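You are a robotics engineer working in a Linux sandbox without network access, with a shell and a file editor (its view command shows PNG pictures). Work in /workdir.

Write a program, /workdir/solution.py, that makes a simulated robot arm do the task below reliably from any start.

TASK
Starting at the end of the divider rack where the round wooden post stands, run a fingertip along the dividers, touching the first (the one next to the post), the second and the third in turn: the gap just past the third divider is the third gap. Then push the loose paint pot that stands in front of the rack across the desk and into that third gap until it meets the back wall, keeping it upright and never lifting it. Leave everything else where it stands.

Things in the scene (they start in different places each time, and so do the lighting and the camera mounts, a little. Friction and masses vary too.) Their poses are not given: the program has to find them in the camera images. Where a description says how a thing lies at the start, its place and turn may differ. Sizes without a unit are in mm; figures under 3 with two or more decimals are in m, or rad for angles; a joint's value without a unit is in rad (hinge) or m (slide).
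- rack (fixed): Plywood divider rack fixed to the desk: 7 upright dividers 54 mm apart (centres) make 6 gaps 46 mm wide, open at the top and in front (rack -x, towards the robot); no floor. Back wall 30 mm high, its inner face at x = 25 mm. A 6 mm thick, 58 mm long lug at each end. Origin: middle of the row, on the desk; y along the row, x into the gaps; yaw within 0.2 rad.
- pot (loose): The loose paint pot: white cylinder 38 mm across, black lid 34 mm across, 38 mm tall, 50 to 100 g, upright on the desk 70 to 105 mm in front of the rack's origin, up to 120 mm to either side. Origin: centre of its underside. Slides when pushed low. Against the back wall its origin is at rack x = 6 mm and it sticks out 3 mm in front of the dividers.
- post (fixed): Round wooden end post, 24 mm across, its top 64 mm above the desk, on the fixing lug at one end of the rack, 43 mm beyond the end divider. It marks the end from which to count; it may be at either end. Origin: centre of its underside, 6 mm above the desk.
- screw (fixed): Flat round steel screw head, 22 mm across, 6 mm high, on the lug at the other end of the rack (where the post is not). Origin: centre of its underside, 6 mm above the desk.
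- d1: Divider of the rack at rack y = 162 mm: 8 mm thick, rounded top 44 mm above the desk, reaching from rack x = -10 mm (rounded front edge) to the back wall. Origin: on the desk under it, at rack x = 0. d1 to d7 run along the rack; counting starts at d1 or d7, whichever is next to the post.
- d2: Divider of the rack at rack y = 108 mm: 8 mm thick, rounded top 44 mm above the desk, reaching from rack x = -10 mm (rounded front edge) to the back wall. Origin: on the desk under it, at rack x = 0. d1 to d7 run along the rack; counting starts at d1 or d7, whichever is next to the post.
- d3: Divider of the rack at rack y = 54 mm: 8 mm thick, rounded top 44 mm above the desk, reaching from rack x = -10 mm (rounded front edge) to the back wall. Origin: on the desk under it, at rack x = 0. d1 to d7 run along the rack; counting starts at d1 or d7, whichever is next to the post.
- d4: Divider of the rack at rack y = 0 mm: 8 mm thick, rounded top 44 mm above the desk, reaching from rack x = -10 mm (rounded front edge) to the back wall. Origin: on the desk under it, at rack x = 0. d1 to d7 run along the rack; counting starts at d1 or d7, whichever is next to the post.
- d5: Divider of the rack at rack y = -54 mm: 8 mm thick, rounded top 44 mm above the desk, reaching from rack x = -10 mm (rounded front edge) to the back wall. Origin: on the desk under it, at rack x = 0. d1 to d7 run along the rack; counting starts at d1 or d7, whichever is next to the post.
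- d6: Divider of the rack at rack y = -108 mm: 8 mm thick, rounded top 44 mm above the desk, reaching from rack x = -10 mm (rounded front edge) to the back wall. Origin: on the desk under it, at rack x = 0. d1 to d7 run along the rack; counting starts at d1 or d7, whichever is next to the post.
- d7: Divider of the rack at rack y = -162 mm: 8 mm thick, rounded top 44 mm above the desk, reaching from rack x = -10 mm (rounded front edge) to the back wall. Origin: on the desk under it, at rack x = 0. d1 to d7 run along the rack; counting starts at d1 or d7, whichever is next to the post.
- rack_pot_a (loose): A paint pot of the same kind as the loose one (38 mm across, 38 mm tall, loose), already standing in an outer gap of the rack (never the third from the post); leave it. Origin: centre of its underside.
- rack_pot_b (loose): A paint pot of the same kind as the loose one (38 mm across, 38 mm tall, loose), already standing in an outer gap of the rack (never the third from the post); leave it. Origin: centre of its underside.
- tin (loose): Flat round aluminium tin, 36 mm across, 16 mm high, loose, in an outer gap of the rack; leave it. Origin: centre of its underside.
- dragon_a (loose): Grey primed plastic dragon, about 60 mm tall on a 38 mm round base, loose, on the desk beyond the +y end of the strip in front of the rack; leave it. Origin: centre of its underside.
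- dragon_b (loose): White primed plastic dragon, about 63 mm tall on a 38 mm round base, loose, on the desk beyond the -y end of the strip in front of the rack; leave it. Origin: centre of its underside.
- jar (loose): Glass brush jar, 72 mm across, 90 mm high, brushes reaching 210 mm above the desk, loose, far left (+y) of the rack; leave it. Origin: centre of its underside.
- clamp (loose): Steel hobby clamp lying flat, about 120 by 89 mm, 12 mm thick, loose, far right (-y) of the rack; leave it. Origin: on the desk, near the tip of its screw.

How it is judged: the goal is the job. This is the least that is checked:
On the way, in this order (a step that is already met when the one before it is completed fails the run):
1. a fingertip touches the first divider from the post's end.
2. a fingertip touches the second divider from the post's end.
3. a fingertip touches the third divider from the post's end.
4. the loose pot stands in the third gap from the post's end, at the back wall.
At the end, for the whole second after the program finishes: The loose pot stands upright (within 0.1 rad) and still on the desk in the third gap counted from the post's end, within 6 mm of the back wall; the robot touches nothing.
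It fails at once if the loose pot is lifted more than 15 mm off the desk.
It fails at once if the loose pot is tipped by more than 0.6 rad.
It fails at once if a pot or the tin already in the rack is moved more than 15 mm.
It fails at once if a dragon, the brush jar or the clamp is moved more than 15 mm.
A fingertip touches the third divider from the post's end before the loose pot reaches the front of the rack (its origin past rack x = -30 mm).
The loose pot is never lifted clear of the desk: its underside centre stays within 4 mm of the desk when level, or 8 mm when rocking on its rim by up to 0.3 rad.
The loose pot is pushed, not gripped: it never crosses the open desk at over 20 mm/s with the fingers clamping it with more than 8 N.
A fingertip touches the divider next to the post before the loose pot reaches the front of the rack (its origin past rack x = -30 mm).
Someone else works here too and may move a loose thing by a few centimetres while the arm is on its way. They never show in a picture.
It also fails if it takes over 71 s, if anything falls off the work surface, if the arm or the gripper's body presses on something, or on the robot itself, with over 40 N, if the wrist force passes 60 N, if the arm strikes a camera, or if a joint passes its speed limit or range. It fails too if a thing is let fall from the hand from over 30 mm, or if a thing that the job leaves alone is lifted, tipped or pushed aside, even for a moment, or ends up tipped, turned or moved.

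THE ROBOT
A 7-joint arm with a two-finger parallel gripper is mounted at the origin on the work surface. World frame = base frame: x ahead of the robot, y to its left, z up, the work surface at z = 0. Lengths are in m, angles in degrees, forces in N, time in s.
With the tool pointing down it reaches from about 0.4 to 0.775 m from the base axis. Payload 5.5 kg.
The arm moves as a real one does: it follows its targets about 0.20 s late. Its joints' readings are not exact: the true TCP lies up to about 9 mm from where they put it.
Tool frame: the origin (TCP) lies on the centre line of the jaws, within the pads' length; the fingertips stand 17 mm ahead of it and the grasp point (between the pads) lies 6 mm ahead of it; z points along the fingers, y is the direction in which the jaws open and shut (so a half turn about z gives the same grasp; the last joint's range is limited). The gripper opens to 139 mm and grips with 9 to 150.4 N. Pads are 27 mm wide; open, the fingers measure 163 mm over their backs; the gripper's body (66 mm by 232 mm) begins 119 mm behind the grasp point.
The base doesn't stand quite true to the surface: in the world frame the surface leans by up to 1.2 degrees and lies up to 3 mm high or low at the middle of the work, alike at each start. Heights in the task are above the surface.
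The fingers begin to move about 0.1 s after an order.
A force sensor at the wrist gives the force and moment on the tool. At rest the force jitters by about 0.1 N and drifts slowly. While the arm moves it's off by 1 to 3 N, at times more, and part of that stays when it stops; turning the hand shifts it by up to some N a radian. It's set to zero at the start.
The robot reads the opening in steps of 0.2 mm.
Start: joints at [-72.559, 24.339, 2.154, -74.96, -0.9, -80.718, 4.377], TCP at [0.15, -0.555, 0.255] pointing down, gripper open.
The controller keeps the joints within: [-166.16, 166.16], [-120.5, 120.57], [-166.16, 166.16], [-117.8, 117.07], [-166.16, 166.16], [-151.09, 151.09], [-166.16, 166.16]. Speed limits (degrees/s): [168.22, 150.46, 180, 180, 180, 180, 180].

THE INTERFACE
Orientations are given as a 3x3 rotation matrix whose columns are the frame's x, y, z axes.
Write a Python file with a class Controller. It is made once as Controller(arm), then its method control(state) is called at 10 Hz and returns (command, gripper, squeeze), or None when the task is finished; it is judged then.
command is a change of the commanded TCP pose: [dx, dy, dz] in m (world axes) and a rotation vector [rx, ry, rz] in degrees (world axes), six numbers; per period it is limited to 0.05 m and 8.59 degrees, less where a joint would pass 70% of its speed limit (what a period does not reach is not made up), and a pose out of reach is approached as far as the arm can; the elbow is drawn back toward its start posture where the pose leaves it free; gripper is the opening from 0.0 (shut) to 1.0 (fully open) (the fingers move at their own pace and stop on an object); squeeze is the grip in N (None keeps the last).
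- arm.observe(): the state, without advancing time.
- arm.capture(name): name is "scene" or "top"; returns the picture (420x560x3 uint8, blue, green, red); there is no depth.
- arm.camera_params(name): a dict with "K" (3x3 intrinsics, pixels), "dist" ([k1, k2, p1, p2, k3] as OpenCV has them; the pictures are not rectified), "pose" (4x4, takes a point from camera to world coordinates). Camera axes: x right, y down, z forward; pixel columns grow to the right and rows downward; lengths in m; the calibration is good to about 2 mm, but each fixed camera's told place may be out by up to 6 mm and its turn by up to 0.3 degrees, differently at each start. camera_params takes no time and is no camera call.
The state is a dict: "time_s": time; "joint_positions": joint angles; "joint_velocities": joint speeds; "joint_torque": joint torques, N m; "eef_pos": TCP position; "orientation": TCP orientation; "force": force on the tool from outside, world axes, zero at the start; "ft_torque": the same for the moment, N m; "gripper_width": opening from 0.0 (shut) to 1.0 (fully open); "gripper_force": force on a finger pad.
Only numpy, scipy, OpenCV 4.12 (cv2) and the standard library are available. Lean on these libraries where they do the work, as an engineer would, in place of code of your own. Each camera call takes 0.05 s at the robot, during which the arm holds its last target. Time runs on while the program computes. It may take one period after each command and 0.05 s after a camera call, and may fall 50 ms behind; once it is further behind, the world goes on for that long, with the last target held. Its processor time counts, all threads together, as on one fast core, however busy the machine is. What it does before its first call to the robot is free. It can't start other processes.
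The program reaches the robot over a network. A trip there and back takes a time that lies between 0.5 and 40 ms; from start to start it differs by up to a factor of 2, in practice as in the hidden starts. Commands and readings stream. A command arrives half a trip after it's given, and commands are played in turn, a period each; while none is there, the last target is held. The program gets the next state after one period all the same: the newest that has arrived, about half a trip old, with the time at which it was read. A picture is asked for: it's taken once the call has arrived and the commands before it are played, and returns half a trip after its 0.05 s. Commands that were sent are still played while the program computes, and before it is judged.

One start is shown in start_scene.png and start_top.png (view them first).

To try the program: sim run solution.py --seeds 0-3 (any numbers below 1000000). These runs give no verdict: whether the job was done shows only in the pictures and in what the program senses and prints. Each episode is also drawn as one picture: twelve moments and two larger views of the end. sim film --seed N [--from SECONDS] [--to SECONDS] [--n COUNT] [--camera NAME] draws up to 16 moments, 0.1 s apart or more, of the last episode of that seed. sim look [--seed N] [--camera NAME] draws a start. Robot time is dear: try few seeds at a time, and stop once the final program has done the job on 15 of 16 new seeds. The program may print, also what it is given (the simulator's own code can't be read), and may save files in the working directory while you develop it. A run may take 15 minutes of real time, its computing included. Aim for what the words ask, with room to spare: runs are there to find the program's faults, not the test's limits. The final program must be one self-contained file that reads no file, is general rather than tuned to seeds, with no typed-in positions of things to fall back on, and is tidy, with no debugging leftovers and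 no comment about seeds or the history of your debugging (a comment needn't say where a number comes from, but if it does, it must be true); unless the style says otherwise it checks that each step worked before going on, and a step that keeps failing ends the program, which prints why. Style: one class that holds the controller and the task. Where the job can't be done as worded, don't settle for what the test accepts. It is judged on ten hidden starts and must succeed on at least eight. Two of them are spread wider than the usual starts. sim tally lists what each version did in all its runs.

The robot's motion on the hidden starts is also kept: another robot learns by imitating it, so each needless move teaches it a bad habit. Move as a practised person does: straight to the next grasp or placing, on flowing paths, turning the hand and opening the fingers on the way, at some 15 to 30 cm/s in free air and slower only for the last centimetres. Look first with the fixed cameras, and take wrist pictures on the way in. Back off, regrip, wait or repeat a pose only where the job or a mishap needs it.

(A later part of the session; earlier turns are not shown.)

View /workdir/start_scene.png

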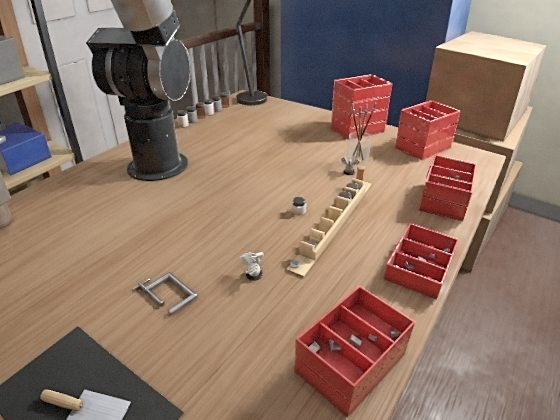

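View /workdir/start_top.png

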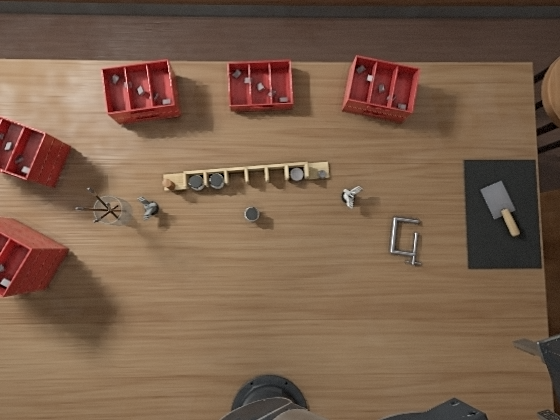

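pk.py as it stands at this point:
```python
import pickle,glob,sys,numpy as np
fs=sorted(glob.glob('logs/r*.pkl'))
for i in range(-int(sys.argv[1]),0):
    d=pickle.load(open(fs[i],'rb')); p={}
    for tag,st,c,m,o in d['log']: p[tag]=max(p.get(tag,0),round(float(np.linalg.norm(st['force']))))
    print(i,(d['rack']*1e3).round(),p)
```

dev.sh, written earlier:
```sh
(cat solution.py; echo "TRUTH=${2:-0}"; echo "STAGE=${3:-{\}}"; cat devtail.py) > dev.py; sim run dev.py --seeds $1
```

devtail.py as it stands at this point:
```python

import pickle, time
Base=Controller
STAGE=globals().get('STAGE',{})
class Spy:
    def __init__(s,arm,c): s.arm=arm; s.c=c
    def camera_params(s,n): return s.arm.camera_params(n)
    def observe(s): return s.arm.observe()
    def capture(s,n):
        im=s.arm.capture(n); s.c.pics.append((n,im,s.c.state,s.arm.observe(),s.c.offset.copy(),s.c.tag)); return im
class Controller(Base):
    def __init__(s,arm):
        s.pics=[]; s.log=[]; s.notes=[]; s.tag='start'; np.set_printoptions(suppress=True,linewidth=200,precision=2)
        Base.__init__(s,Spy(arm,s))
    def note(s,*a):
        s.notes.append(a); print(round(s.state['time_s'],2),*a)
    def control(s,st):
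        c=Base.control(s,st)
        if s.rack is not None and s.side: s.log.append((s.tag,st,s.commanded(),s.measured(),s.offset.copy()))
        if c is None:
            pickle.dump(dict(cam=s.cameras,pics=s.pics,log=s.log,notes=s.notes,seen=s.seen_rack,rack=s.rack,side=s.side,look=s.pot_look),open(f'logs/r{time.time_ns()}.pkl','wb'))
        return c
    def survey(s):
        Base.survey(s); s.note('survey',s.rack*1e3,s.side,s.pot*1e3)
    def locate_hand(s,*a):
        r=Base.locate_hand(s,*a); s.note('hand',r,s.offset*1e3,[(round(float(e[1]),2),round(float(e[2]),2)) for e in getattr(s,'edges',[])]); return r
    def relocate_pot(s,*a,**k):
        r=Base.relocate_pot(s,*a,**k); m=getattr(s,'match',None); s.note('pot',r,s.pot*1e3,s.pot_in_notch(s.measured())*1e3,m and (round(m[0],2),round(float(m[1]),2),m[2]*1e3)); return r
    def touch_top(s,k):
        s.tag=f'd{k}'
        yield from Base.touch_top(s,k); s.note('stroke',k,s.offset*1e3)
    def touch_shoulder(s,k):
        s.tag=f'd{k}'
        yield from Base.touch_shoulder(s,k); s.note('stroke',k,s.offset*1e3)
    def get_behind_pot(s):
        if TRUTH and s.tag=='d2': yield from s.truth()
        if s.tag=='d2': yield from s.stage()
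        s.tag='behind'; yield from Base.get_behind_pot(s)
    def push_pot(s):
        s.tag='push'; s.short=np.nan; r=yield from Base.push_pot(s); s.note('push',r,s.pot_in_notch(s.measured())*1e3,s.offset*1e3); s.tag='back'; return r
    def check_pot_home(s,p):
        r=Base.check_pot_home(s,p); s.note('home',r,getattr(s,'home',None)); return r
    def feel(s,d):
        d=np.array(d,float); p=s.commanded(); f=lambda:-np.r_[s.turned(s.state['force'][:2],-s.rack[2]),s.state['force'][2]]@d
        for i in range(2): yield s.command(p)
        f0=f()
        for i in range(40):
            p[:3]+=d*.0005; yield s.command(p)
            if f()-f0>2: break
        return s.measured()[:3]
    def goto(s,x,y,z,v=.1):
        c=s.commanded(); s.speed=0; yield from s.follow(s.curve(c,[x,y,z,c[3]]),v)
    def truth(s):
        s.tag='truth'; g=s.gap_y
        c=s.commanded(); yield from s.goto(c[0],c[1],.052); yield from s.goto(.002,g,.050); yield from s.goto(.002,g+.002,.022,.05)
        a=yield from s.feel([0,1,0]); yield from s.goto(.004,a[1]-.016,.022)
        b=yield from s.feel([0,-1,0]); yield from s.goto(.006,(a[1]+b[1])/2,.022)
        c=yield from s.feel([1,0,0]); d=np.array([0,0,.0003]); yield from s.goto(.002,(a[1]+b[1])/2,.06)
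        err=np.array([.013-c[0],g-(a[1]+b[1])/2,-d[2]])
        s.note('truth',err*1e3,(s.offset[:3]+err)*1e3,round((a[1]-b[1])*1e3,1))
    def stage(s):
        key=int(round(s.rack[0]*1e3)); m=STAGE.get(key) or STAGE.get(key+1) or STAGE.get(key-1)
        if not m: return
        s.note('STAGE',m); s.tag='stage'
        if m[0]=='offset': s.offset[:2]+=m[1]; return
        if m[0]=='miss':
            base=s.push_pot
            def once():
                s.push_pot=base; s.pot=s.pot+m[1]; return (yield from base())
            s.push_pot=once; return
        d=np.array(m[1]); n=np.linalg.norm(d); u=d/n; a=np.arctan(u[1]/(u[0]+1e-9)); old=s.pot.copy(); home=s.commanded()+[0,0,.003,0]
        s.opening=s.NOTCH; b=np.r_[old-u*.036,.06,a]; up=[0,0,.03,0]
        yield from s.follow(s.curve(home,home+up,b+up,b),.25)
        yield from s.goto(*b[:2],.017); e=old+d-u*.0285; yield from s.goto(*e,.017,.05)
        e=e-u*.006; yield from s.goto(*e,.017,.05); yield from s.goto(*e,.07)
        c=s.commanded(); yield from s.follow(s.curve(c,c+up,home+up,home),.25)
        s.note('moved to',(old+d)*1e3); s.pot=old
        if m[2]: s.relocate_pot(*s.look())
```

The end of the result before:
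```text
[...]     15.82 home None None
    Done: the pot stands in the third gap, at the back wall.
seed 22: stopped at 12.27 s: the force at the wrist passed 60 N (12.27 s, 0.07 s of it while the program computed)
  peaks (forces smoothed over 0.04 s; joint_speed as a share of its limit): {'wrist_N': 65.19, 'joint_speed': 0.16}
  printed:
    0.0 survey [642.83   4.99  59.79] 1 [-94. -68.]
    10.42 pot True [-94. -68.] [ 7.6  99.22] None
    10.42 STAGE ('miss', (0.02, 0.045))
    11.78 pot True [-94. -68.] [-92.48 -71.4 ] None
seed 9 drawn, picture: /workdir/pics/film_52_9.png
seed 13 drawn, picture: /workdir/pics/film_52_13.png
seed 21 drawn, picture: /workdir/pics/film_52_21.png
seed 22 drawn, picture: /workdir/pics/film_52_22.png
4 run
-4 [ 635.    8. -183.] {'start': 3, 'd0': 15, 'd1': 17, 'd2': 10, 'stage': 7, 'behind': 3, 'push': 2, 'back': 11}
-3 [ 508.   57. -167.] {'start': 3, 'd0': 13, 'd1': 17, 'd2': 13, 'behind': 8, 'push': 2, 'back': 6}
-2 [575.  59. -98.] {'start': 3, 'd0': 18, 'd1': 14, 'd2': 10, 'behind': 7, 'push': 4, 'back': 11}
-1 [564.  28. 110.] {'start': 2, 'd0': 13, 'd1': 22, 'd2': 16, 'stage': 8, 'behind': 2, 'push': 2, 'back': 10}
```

```bash
cd /workdir; python3 - <<'E'
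s=open('devtail.py').read()
s=s.replace("        if m[0]=='miss':","""        if m[0]=='blind':
            base=s.relocate_pot
            def once(*a):
                s.relocate_pot=base; return False
            s.relocate_pot=once; return
        if m[0]=='miss':""")
open('devtail.py','w').write(s)
E
sh dev.sh 22,25 0 "{643:('miss',(-0.04,0.05)),580:('blind',)}" | grep -v -e ' stroke ' -e ' hand True'; python3 pk.py 2
```

```text
seed 22: ran (23.39 s, 0.07 s of it while the program computed)
  peaks (forces smoothed over 0.04 s; joint_speed as a share of its limit): {'wrist_N': 15.59, 'joint_speed': 0.41}
  printed:
    0.0 survey [642.83   4.99  59.79] 1 [-94. -68.]
    10.42 pot True [-94. -68.] [ 7.6  99.22] None
    10.42 STAGE ('miss', (-0.04, 0.05))
    11.78 pot True [-94. -68.] [-92.48 -71.4 ] None
    14.74 pot True [-94. -68.] [-40.32  26.79] None
    14.74 push the pot is not in front of the fingers [-40.32  26.79] [-2.87  6.9  -1.24  7.18]
    Push failed: the pot is not in front of the fingers
    15.5 pot True [-94. -68.] [-59.21  24.29] None
    16.77 pot True [-94. -68.] [-94.34 -74.58] None
    19.52 pot True [-39.  26.] [-39.03  26.97] None
    21.32 push None [ 5.83 26.86] [-2.87  6.9  -1.24  7.18]
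    22.09 home None None
    Done: the pot stands in the third gap, at the back wall.
seed 25: ran (19.15 s, 0.07 s of it while the program computed)
  peaks (forces smoothed over 0.04 s; joint_speed as a share of its limit): {'wrist_N': 10.59, 'joint_speed': 0.41}
  printed:
    0.0 survey [ 580.3  -136.92  -51.38] -1 [-77. -84.]
    9.22 pot True [-77. -84.] [  7.96 -41.33] None
    9.22 STAGE ('blind',)
    11.64 pot True [-77. -84.] [-51.61 -30.39] None
    13.01 pot True [-77. -84.] [-80.11 -93.45] None
    15.28 pot True [-38. -26.] [-37.56 -27.1 ] None
    17.07 push None [  6.24 -27.11] [-1.24  5.13 -5.33  6.2 ]
    17.84 home None None
    Done: the pot stands in the third gap, at the back wall.
seed 22 drawn, picture: /workdir/pics/film_54_22.png
seed 25 drawn, picture: /workdir/pics/film_54_25.png
2 run
-2 [ 580. -137.  -51.] {'start': 3, 'd0': 11, 'd1': 9, 'd2': 7, 'behind': 5, 'push': 2, 'back': 8}
-1 [643.   5.  60.] {'start': 3, 'd0': 16, 'd1': 16, 'd2': 9, 'behind': 7, 'push': 2, 'back': 12}
```

```bash
cd /workdir; sim run solution.py --seeds 1000-1007 | tee final1.txt | grep -v -e printed -e drawn
```

```text
seed 1000: ran (16.98 s)
  peaks (forces smoothed over 0.04 s; joint_speed as a share of its limit): {'wrist_N': 17.54, 'joint_speed': 0.36}
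    Done: the pot stands in the third gap, at the back wall.
seed 1001: ran (15.25 s)
  peaks (forces smoothed over 0.04 s; joint_speed as a share of its limit): {'wrist_N': 13.15, 'joint_speed': 0.36}
    Done: the pot stands in the third gap, at the back wall.
seed 1002: ran (17.16 s)
  peaks (forces smoothed over 0.04 s; joint_speed as a share of its limit): {'wrist_N': 17.55, 'joint_speed': 0.34}
    Done: the pot stands in the third gap, at the back wall.
seed 1003: ran (15.66 s)
  peaks (forces smoothed over 0.04 s; joint_speed as a share of its limit): {'wrist_N': 14.3, 'joint_speed': 0.35}
    Done: the pot stands in the third gap, at the back wall.
seed 1004: ran (17.2 s, 0.05 s of it while the program computed)
  peaks (forces smoothed over 0.04 s; joint_speed as a share of its limit): {'wrist_N': 14.52, 'joint_speed': 0.36}
    Done: the pot stands in the third gap, at the back wall.
seed 1005: ran (17.92 s, 0.05 s of it while the program computed)
  peaks (forces smoothed over 0.04 s; joint_speed as a share of its limit): {'wrist_N': 18.45, 'joint_speed': 0.35}
    Done: the pot stands in the third gap, at the back wall.
seed 1006: ran (16.83 s, 0.05 s of it while the program computed)
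  peaks (forces smoothed over 0.04 s; joint_speed as a share of its limit): {'wrist_N': 14.22, 'joint_speed': 0.35}
    Done: the pot stands in the third gap, at the back wall.
seed 1007: ran (17.95 s)
  peaks (forces smoothed over 0.04 s; joint_speed as a share of its limit): {'wrist_N': 12.89, 'joint_speed': 0.36}
    Done: the pot stands in the third gap, at the back wall.
8 run
```

```bash
cd /workdir; sim run solution.py --seeds 1008-1015 | tee final2.txt | grep -v -e printed -e drawn; cat > ends.py <<'E'
import re,cv2,numpy as np,sys
o=[]
for f in re.findall(r'picture: (\S+)',open(sys.argv[1]).read()):
    im=cv2.imread(f); a=cv2.resize(im[75:190,70:240],(680,460),interpolation=cv2.INTER_CUBIC)[::1]; b=im[675+150:675+380,600+140:600+480]
    b=cv2.resize(b,(680,460),interpolation=cv2.INTER_CUBIC); cv2.putText(b,f[-8:-4],(5,30),0,1,(255,255,255),2); o.append(b)
o.append(np.zeros_like(b))
cv2.imwrite(sys.argv[2],np.vstack([np.hstack(o[i:i+3]) for i in range(0,9,3)]))
E
python3 ends.py final1.txt z.png; python3 ends.py final2.txt z2.png
```

View /workdir/z.png

View /workdir/z2.png

```text
seed 1008: ran (16.82 s, 0.05 s of it while the program computed)
  peaks (forces smoothed over 0.04 s; joint_speed as a share of its limit): {'wrist_N': 14.29, 'joint_speed': 0.36}
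    Done: the pot stands in the third gap, at the back wall.
seed 1009: ran (17.73 s)
  peaks (forces smoothed over 0.04 s; joint_speed as a share of its limit): {'wrist_N': 14.22, 'joint_speed': 0.34}
    Done: the pot stands in the third gap, at the back wall.
seed 1010: ran (17.22 s, 0.05 s of it while the program computed)
  peaks (forces smoothed over 0.04 s; joint_speed as a share of its limit): {'wrist_N': 22.6, 'joint_speed': 0.34}
    Done: the pot stands in the third gap, at the back wall.
seed 1011: ran (19.67 s)
  peaks (forces smoothed over 0.04 s; joint_speed as a share of its limit): {'wrist_N': 12.23, 'joint_speed': 0.35}
    Done: the pot stands in the third gap, at the back wall.
seed 1012: ran (17.58 s)
  peaks (forces smoothed over 0.04 s; joint_speed as a share of its limit): {'wrist_N': 14.7, 'joint_speed': 0.36}
    Done: the pot stands in the third gap, at the back wall.
seed 1013: ran (16.56 s)
  peaks (forces smoothed over 0.04 s; joint_speed as a share of its limit): {'wrist_N': 17.2, 'joint_speed': 0.36}
    Done: the pot stands in the third gap, at the back wall.
seed 1014: ran (17.94 s)
  peaks (forces smoothed over 0.04 s; joint_speed as a share of its limit): {'wrist_N': 14.89, 'joint_speed': 0.3}
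    Done: the pot stands in the third gap, at the back wall.
seed 1015: ran (16.79 s)
  peaks (forces smoothed over 0.04 s; joint_speed as a share of its limit): {'wrist_N': 13.53, 'joint_speed': 0.37}
    Done: the pot stands in the third gap, at the back wall.
8 run
```

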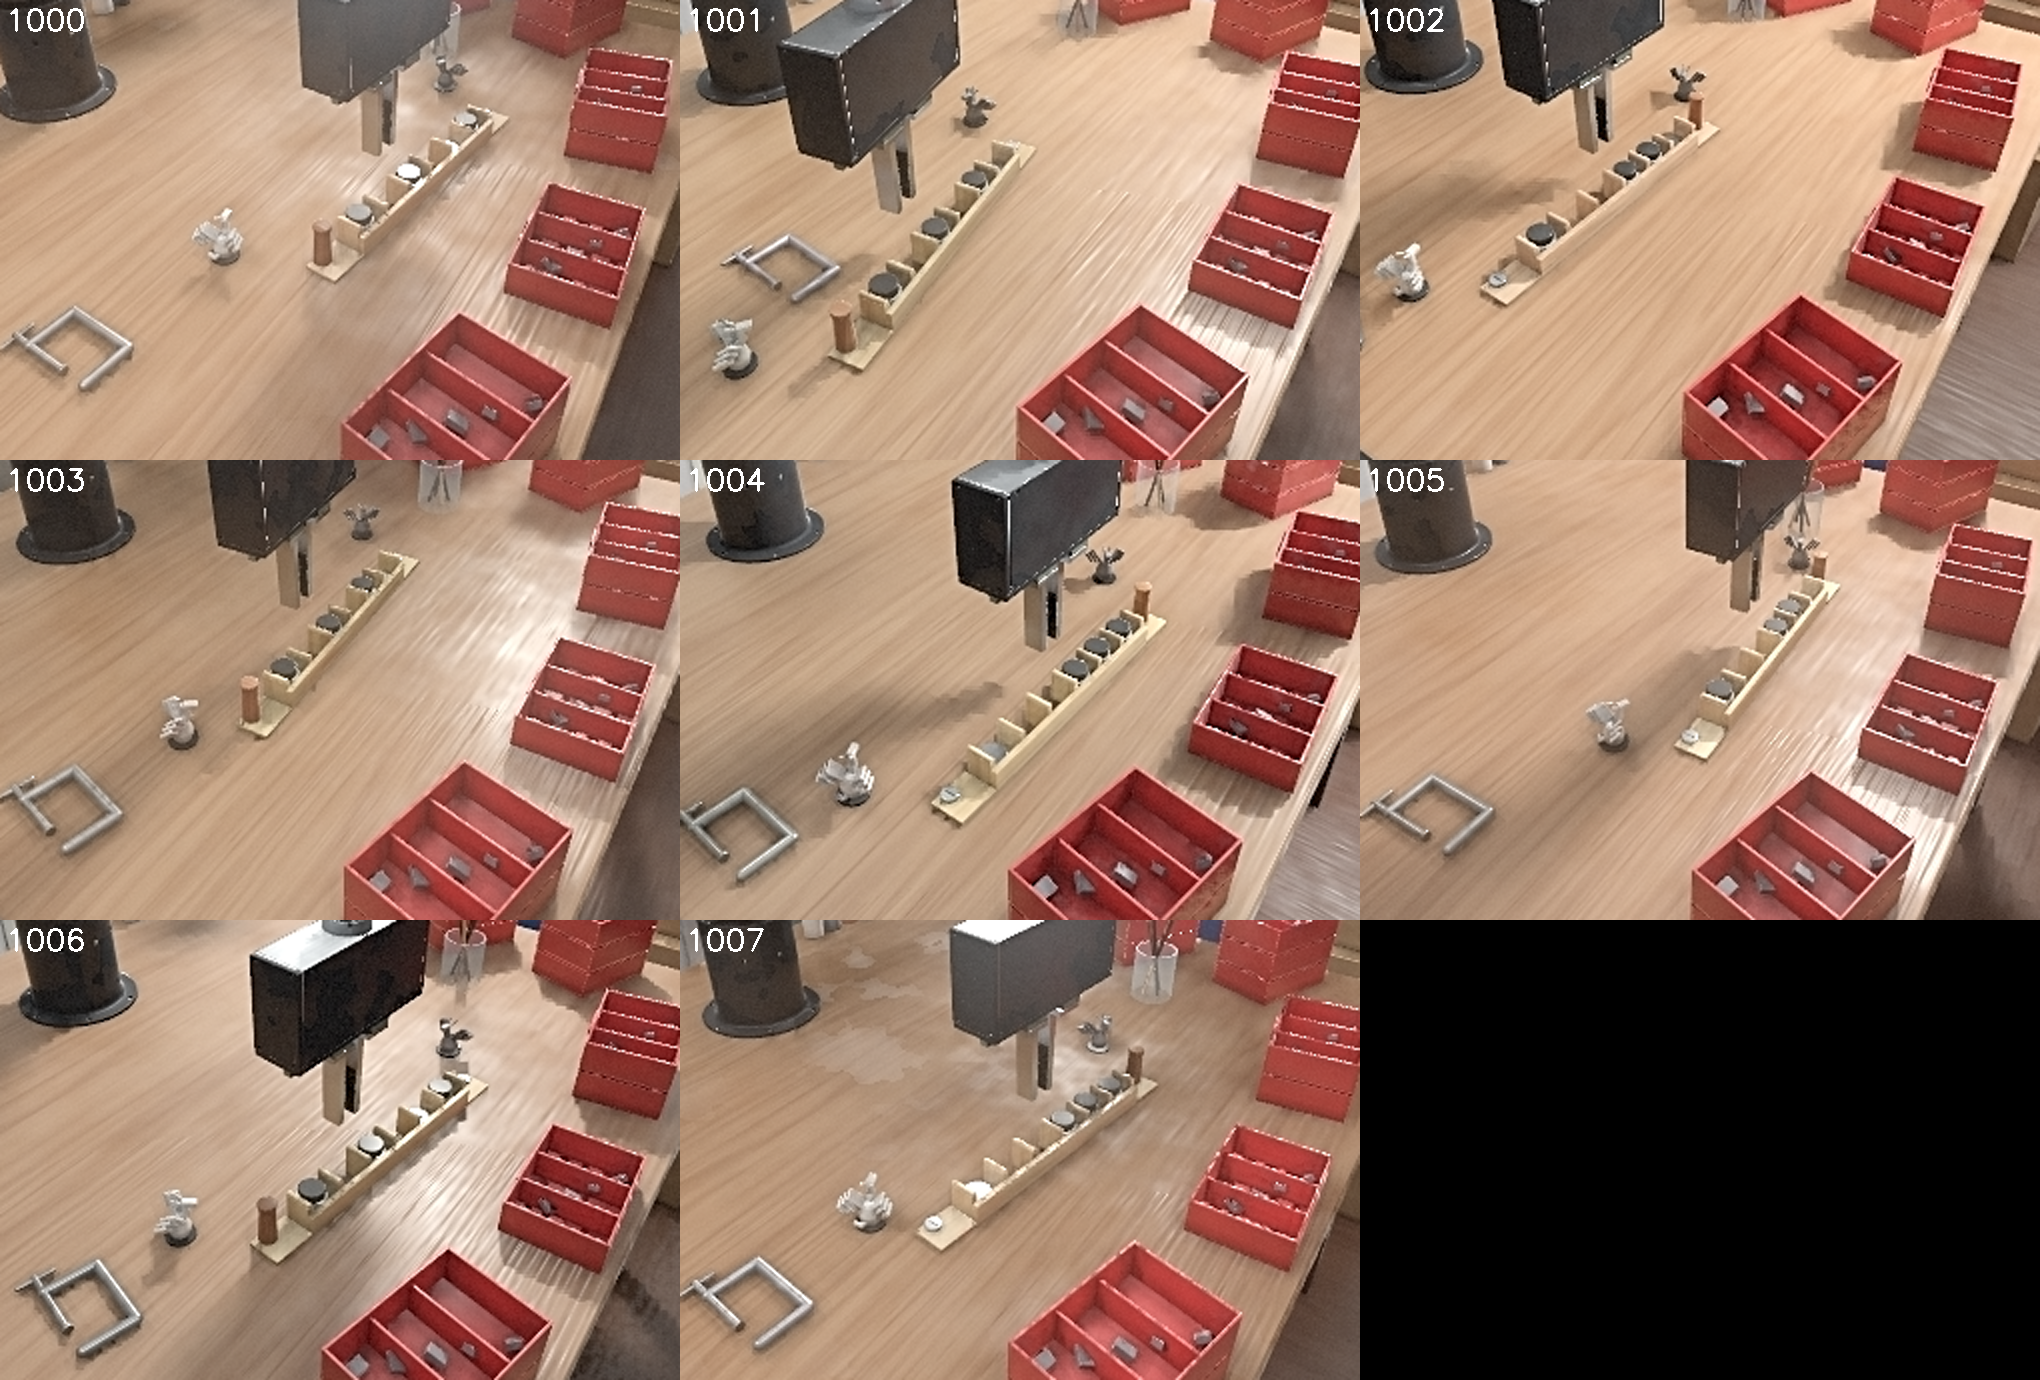

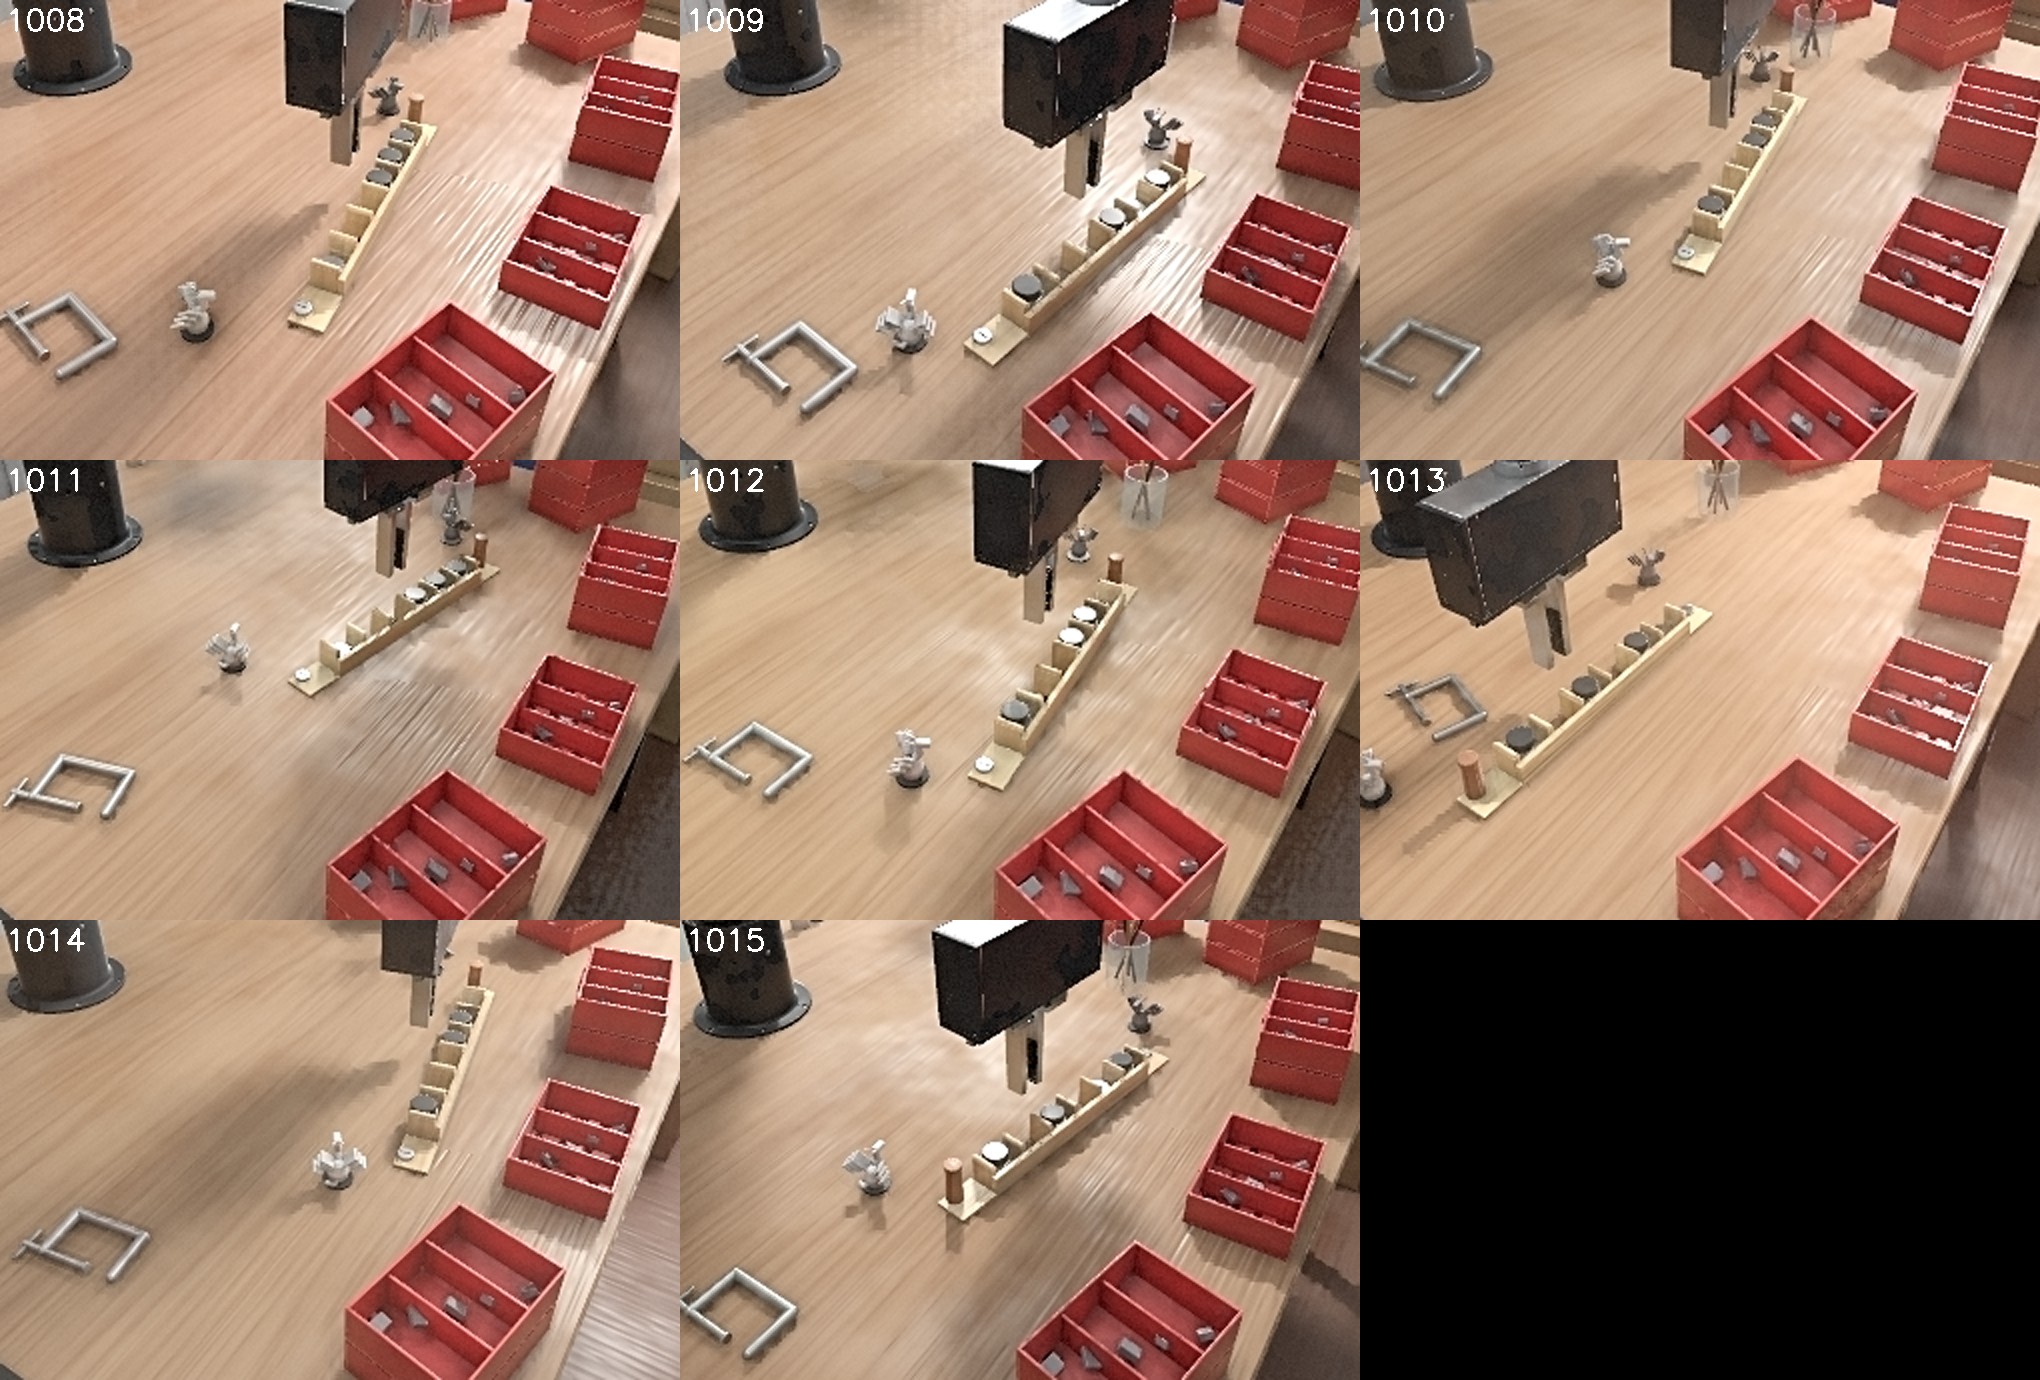

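```bash
cd /workdir; sim film --seed 1011 --from 7 --to 18.5 --n 16 --camera scene | tee f.txt; cp $(grep -o '/workdir/pics/[^ ]*png' f.txt) z.png; sim tally | tail -25; grep -n -i -E "seed|debug|pickle|open\(" solution.py; for k in $(grep -oE "^    [A-Z_]+ =" solution.py | tr -d ' ='); do [ $(grep -c "\.$k\b" solution.py) = 0 ] && echo unused $k; done; wc -l solution.py
```

View /workdir/z.png

```text
picture: /workdir/pics/part_0_1011.png
versions 1-2: 12 runs
version 3, probe2.py: 1 runs, on seeds 0; peak wrist force 41 N, highest fall 0 mm, largest shift of a thing to be left alone 0 mm
version 4, dev.py: 1 runs, on seeds 0; peak wrist force 48 N, highest fall 0 mm, largest shift of a thing to be left alone 0 mm
version 5, dev.py: 6 runs, on seeds 1-6; peak wrist force 68 N, highest fall 0 mm, largest shift of a thing to be left alone 0 mm
version 6, dev.py: 6 runs, on seeds 5,7-11; peak wrist force 55 N, highest fall 0 mm, largest shift of a thing to be left alone 0 mm
version 7, dev.py: 6 runs, on seeds 5,8-9,12-14; peak wrist force 22 N, highest fall 0 mm, largest shift of a thing to be left alone 0 mm
version 8, dev.py: 3 runs, on seeds 8,12,15; peak wrist force 21 N, highest fall 0 mm, largest shift of a thing to be left alone 0 mm
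version 9, dev.py: 8 runs, on seeds 20-27; peak wrist force 17 N, highest fall 0 mm, largest shift of a thing to be left alone 0 mm
version 10, probe3.py: 1 runs, on seeds 0; peak wrist force 1 N, highest fall 0 mm, largest shift of a thing to be left alone 0 mm
version 11, dev.py: 4 runs, on seeds 7,9,15,23; peak wrist force 21 N, highest fall 0 mm, largest shift of a thing to be left alone 0 mm
version 12, dev.py: 4 runs, on seeds 9,13,21-22; peak wrist force 65 N, highest fall 0 mm, largest shift of a thing to be left alone 0 mm
version 13, dev.py: 2 runs, on seeds 22,25; peak wrist force 16 N, highest fall 0 mm, largest shift of a thing to be left alone 0 mm
version 14, solution.py as it stands: 16 runs, on seeds 1000-1015; peak wrist force 23 N, highest fall 0 mm, largest shift of a thing to be left alone 0 mm
570 solution.py
```

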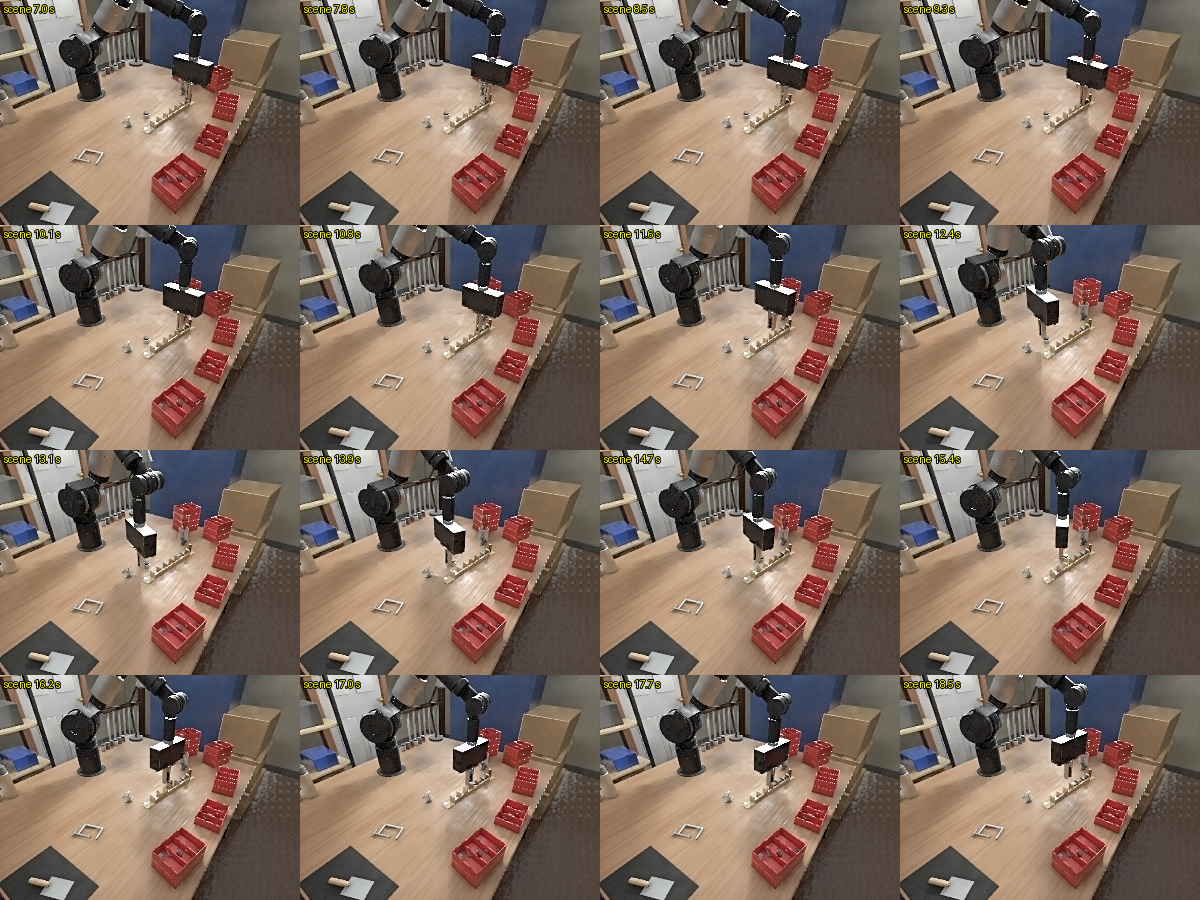

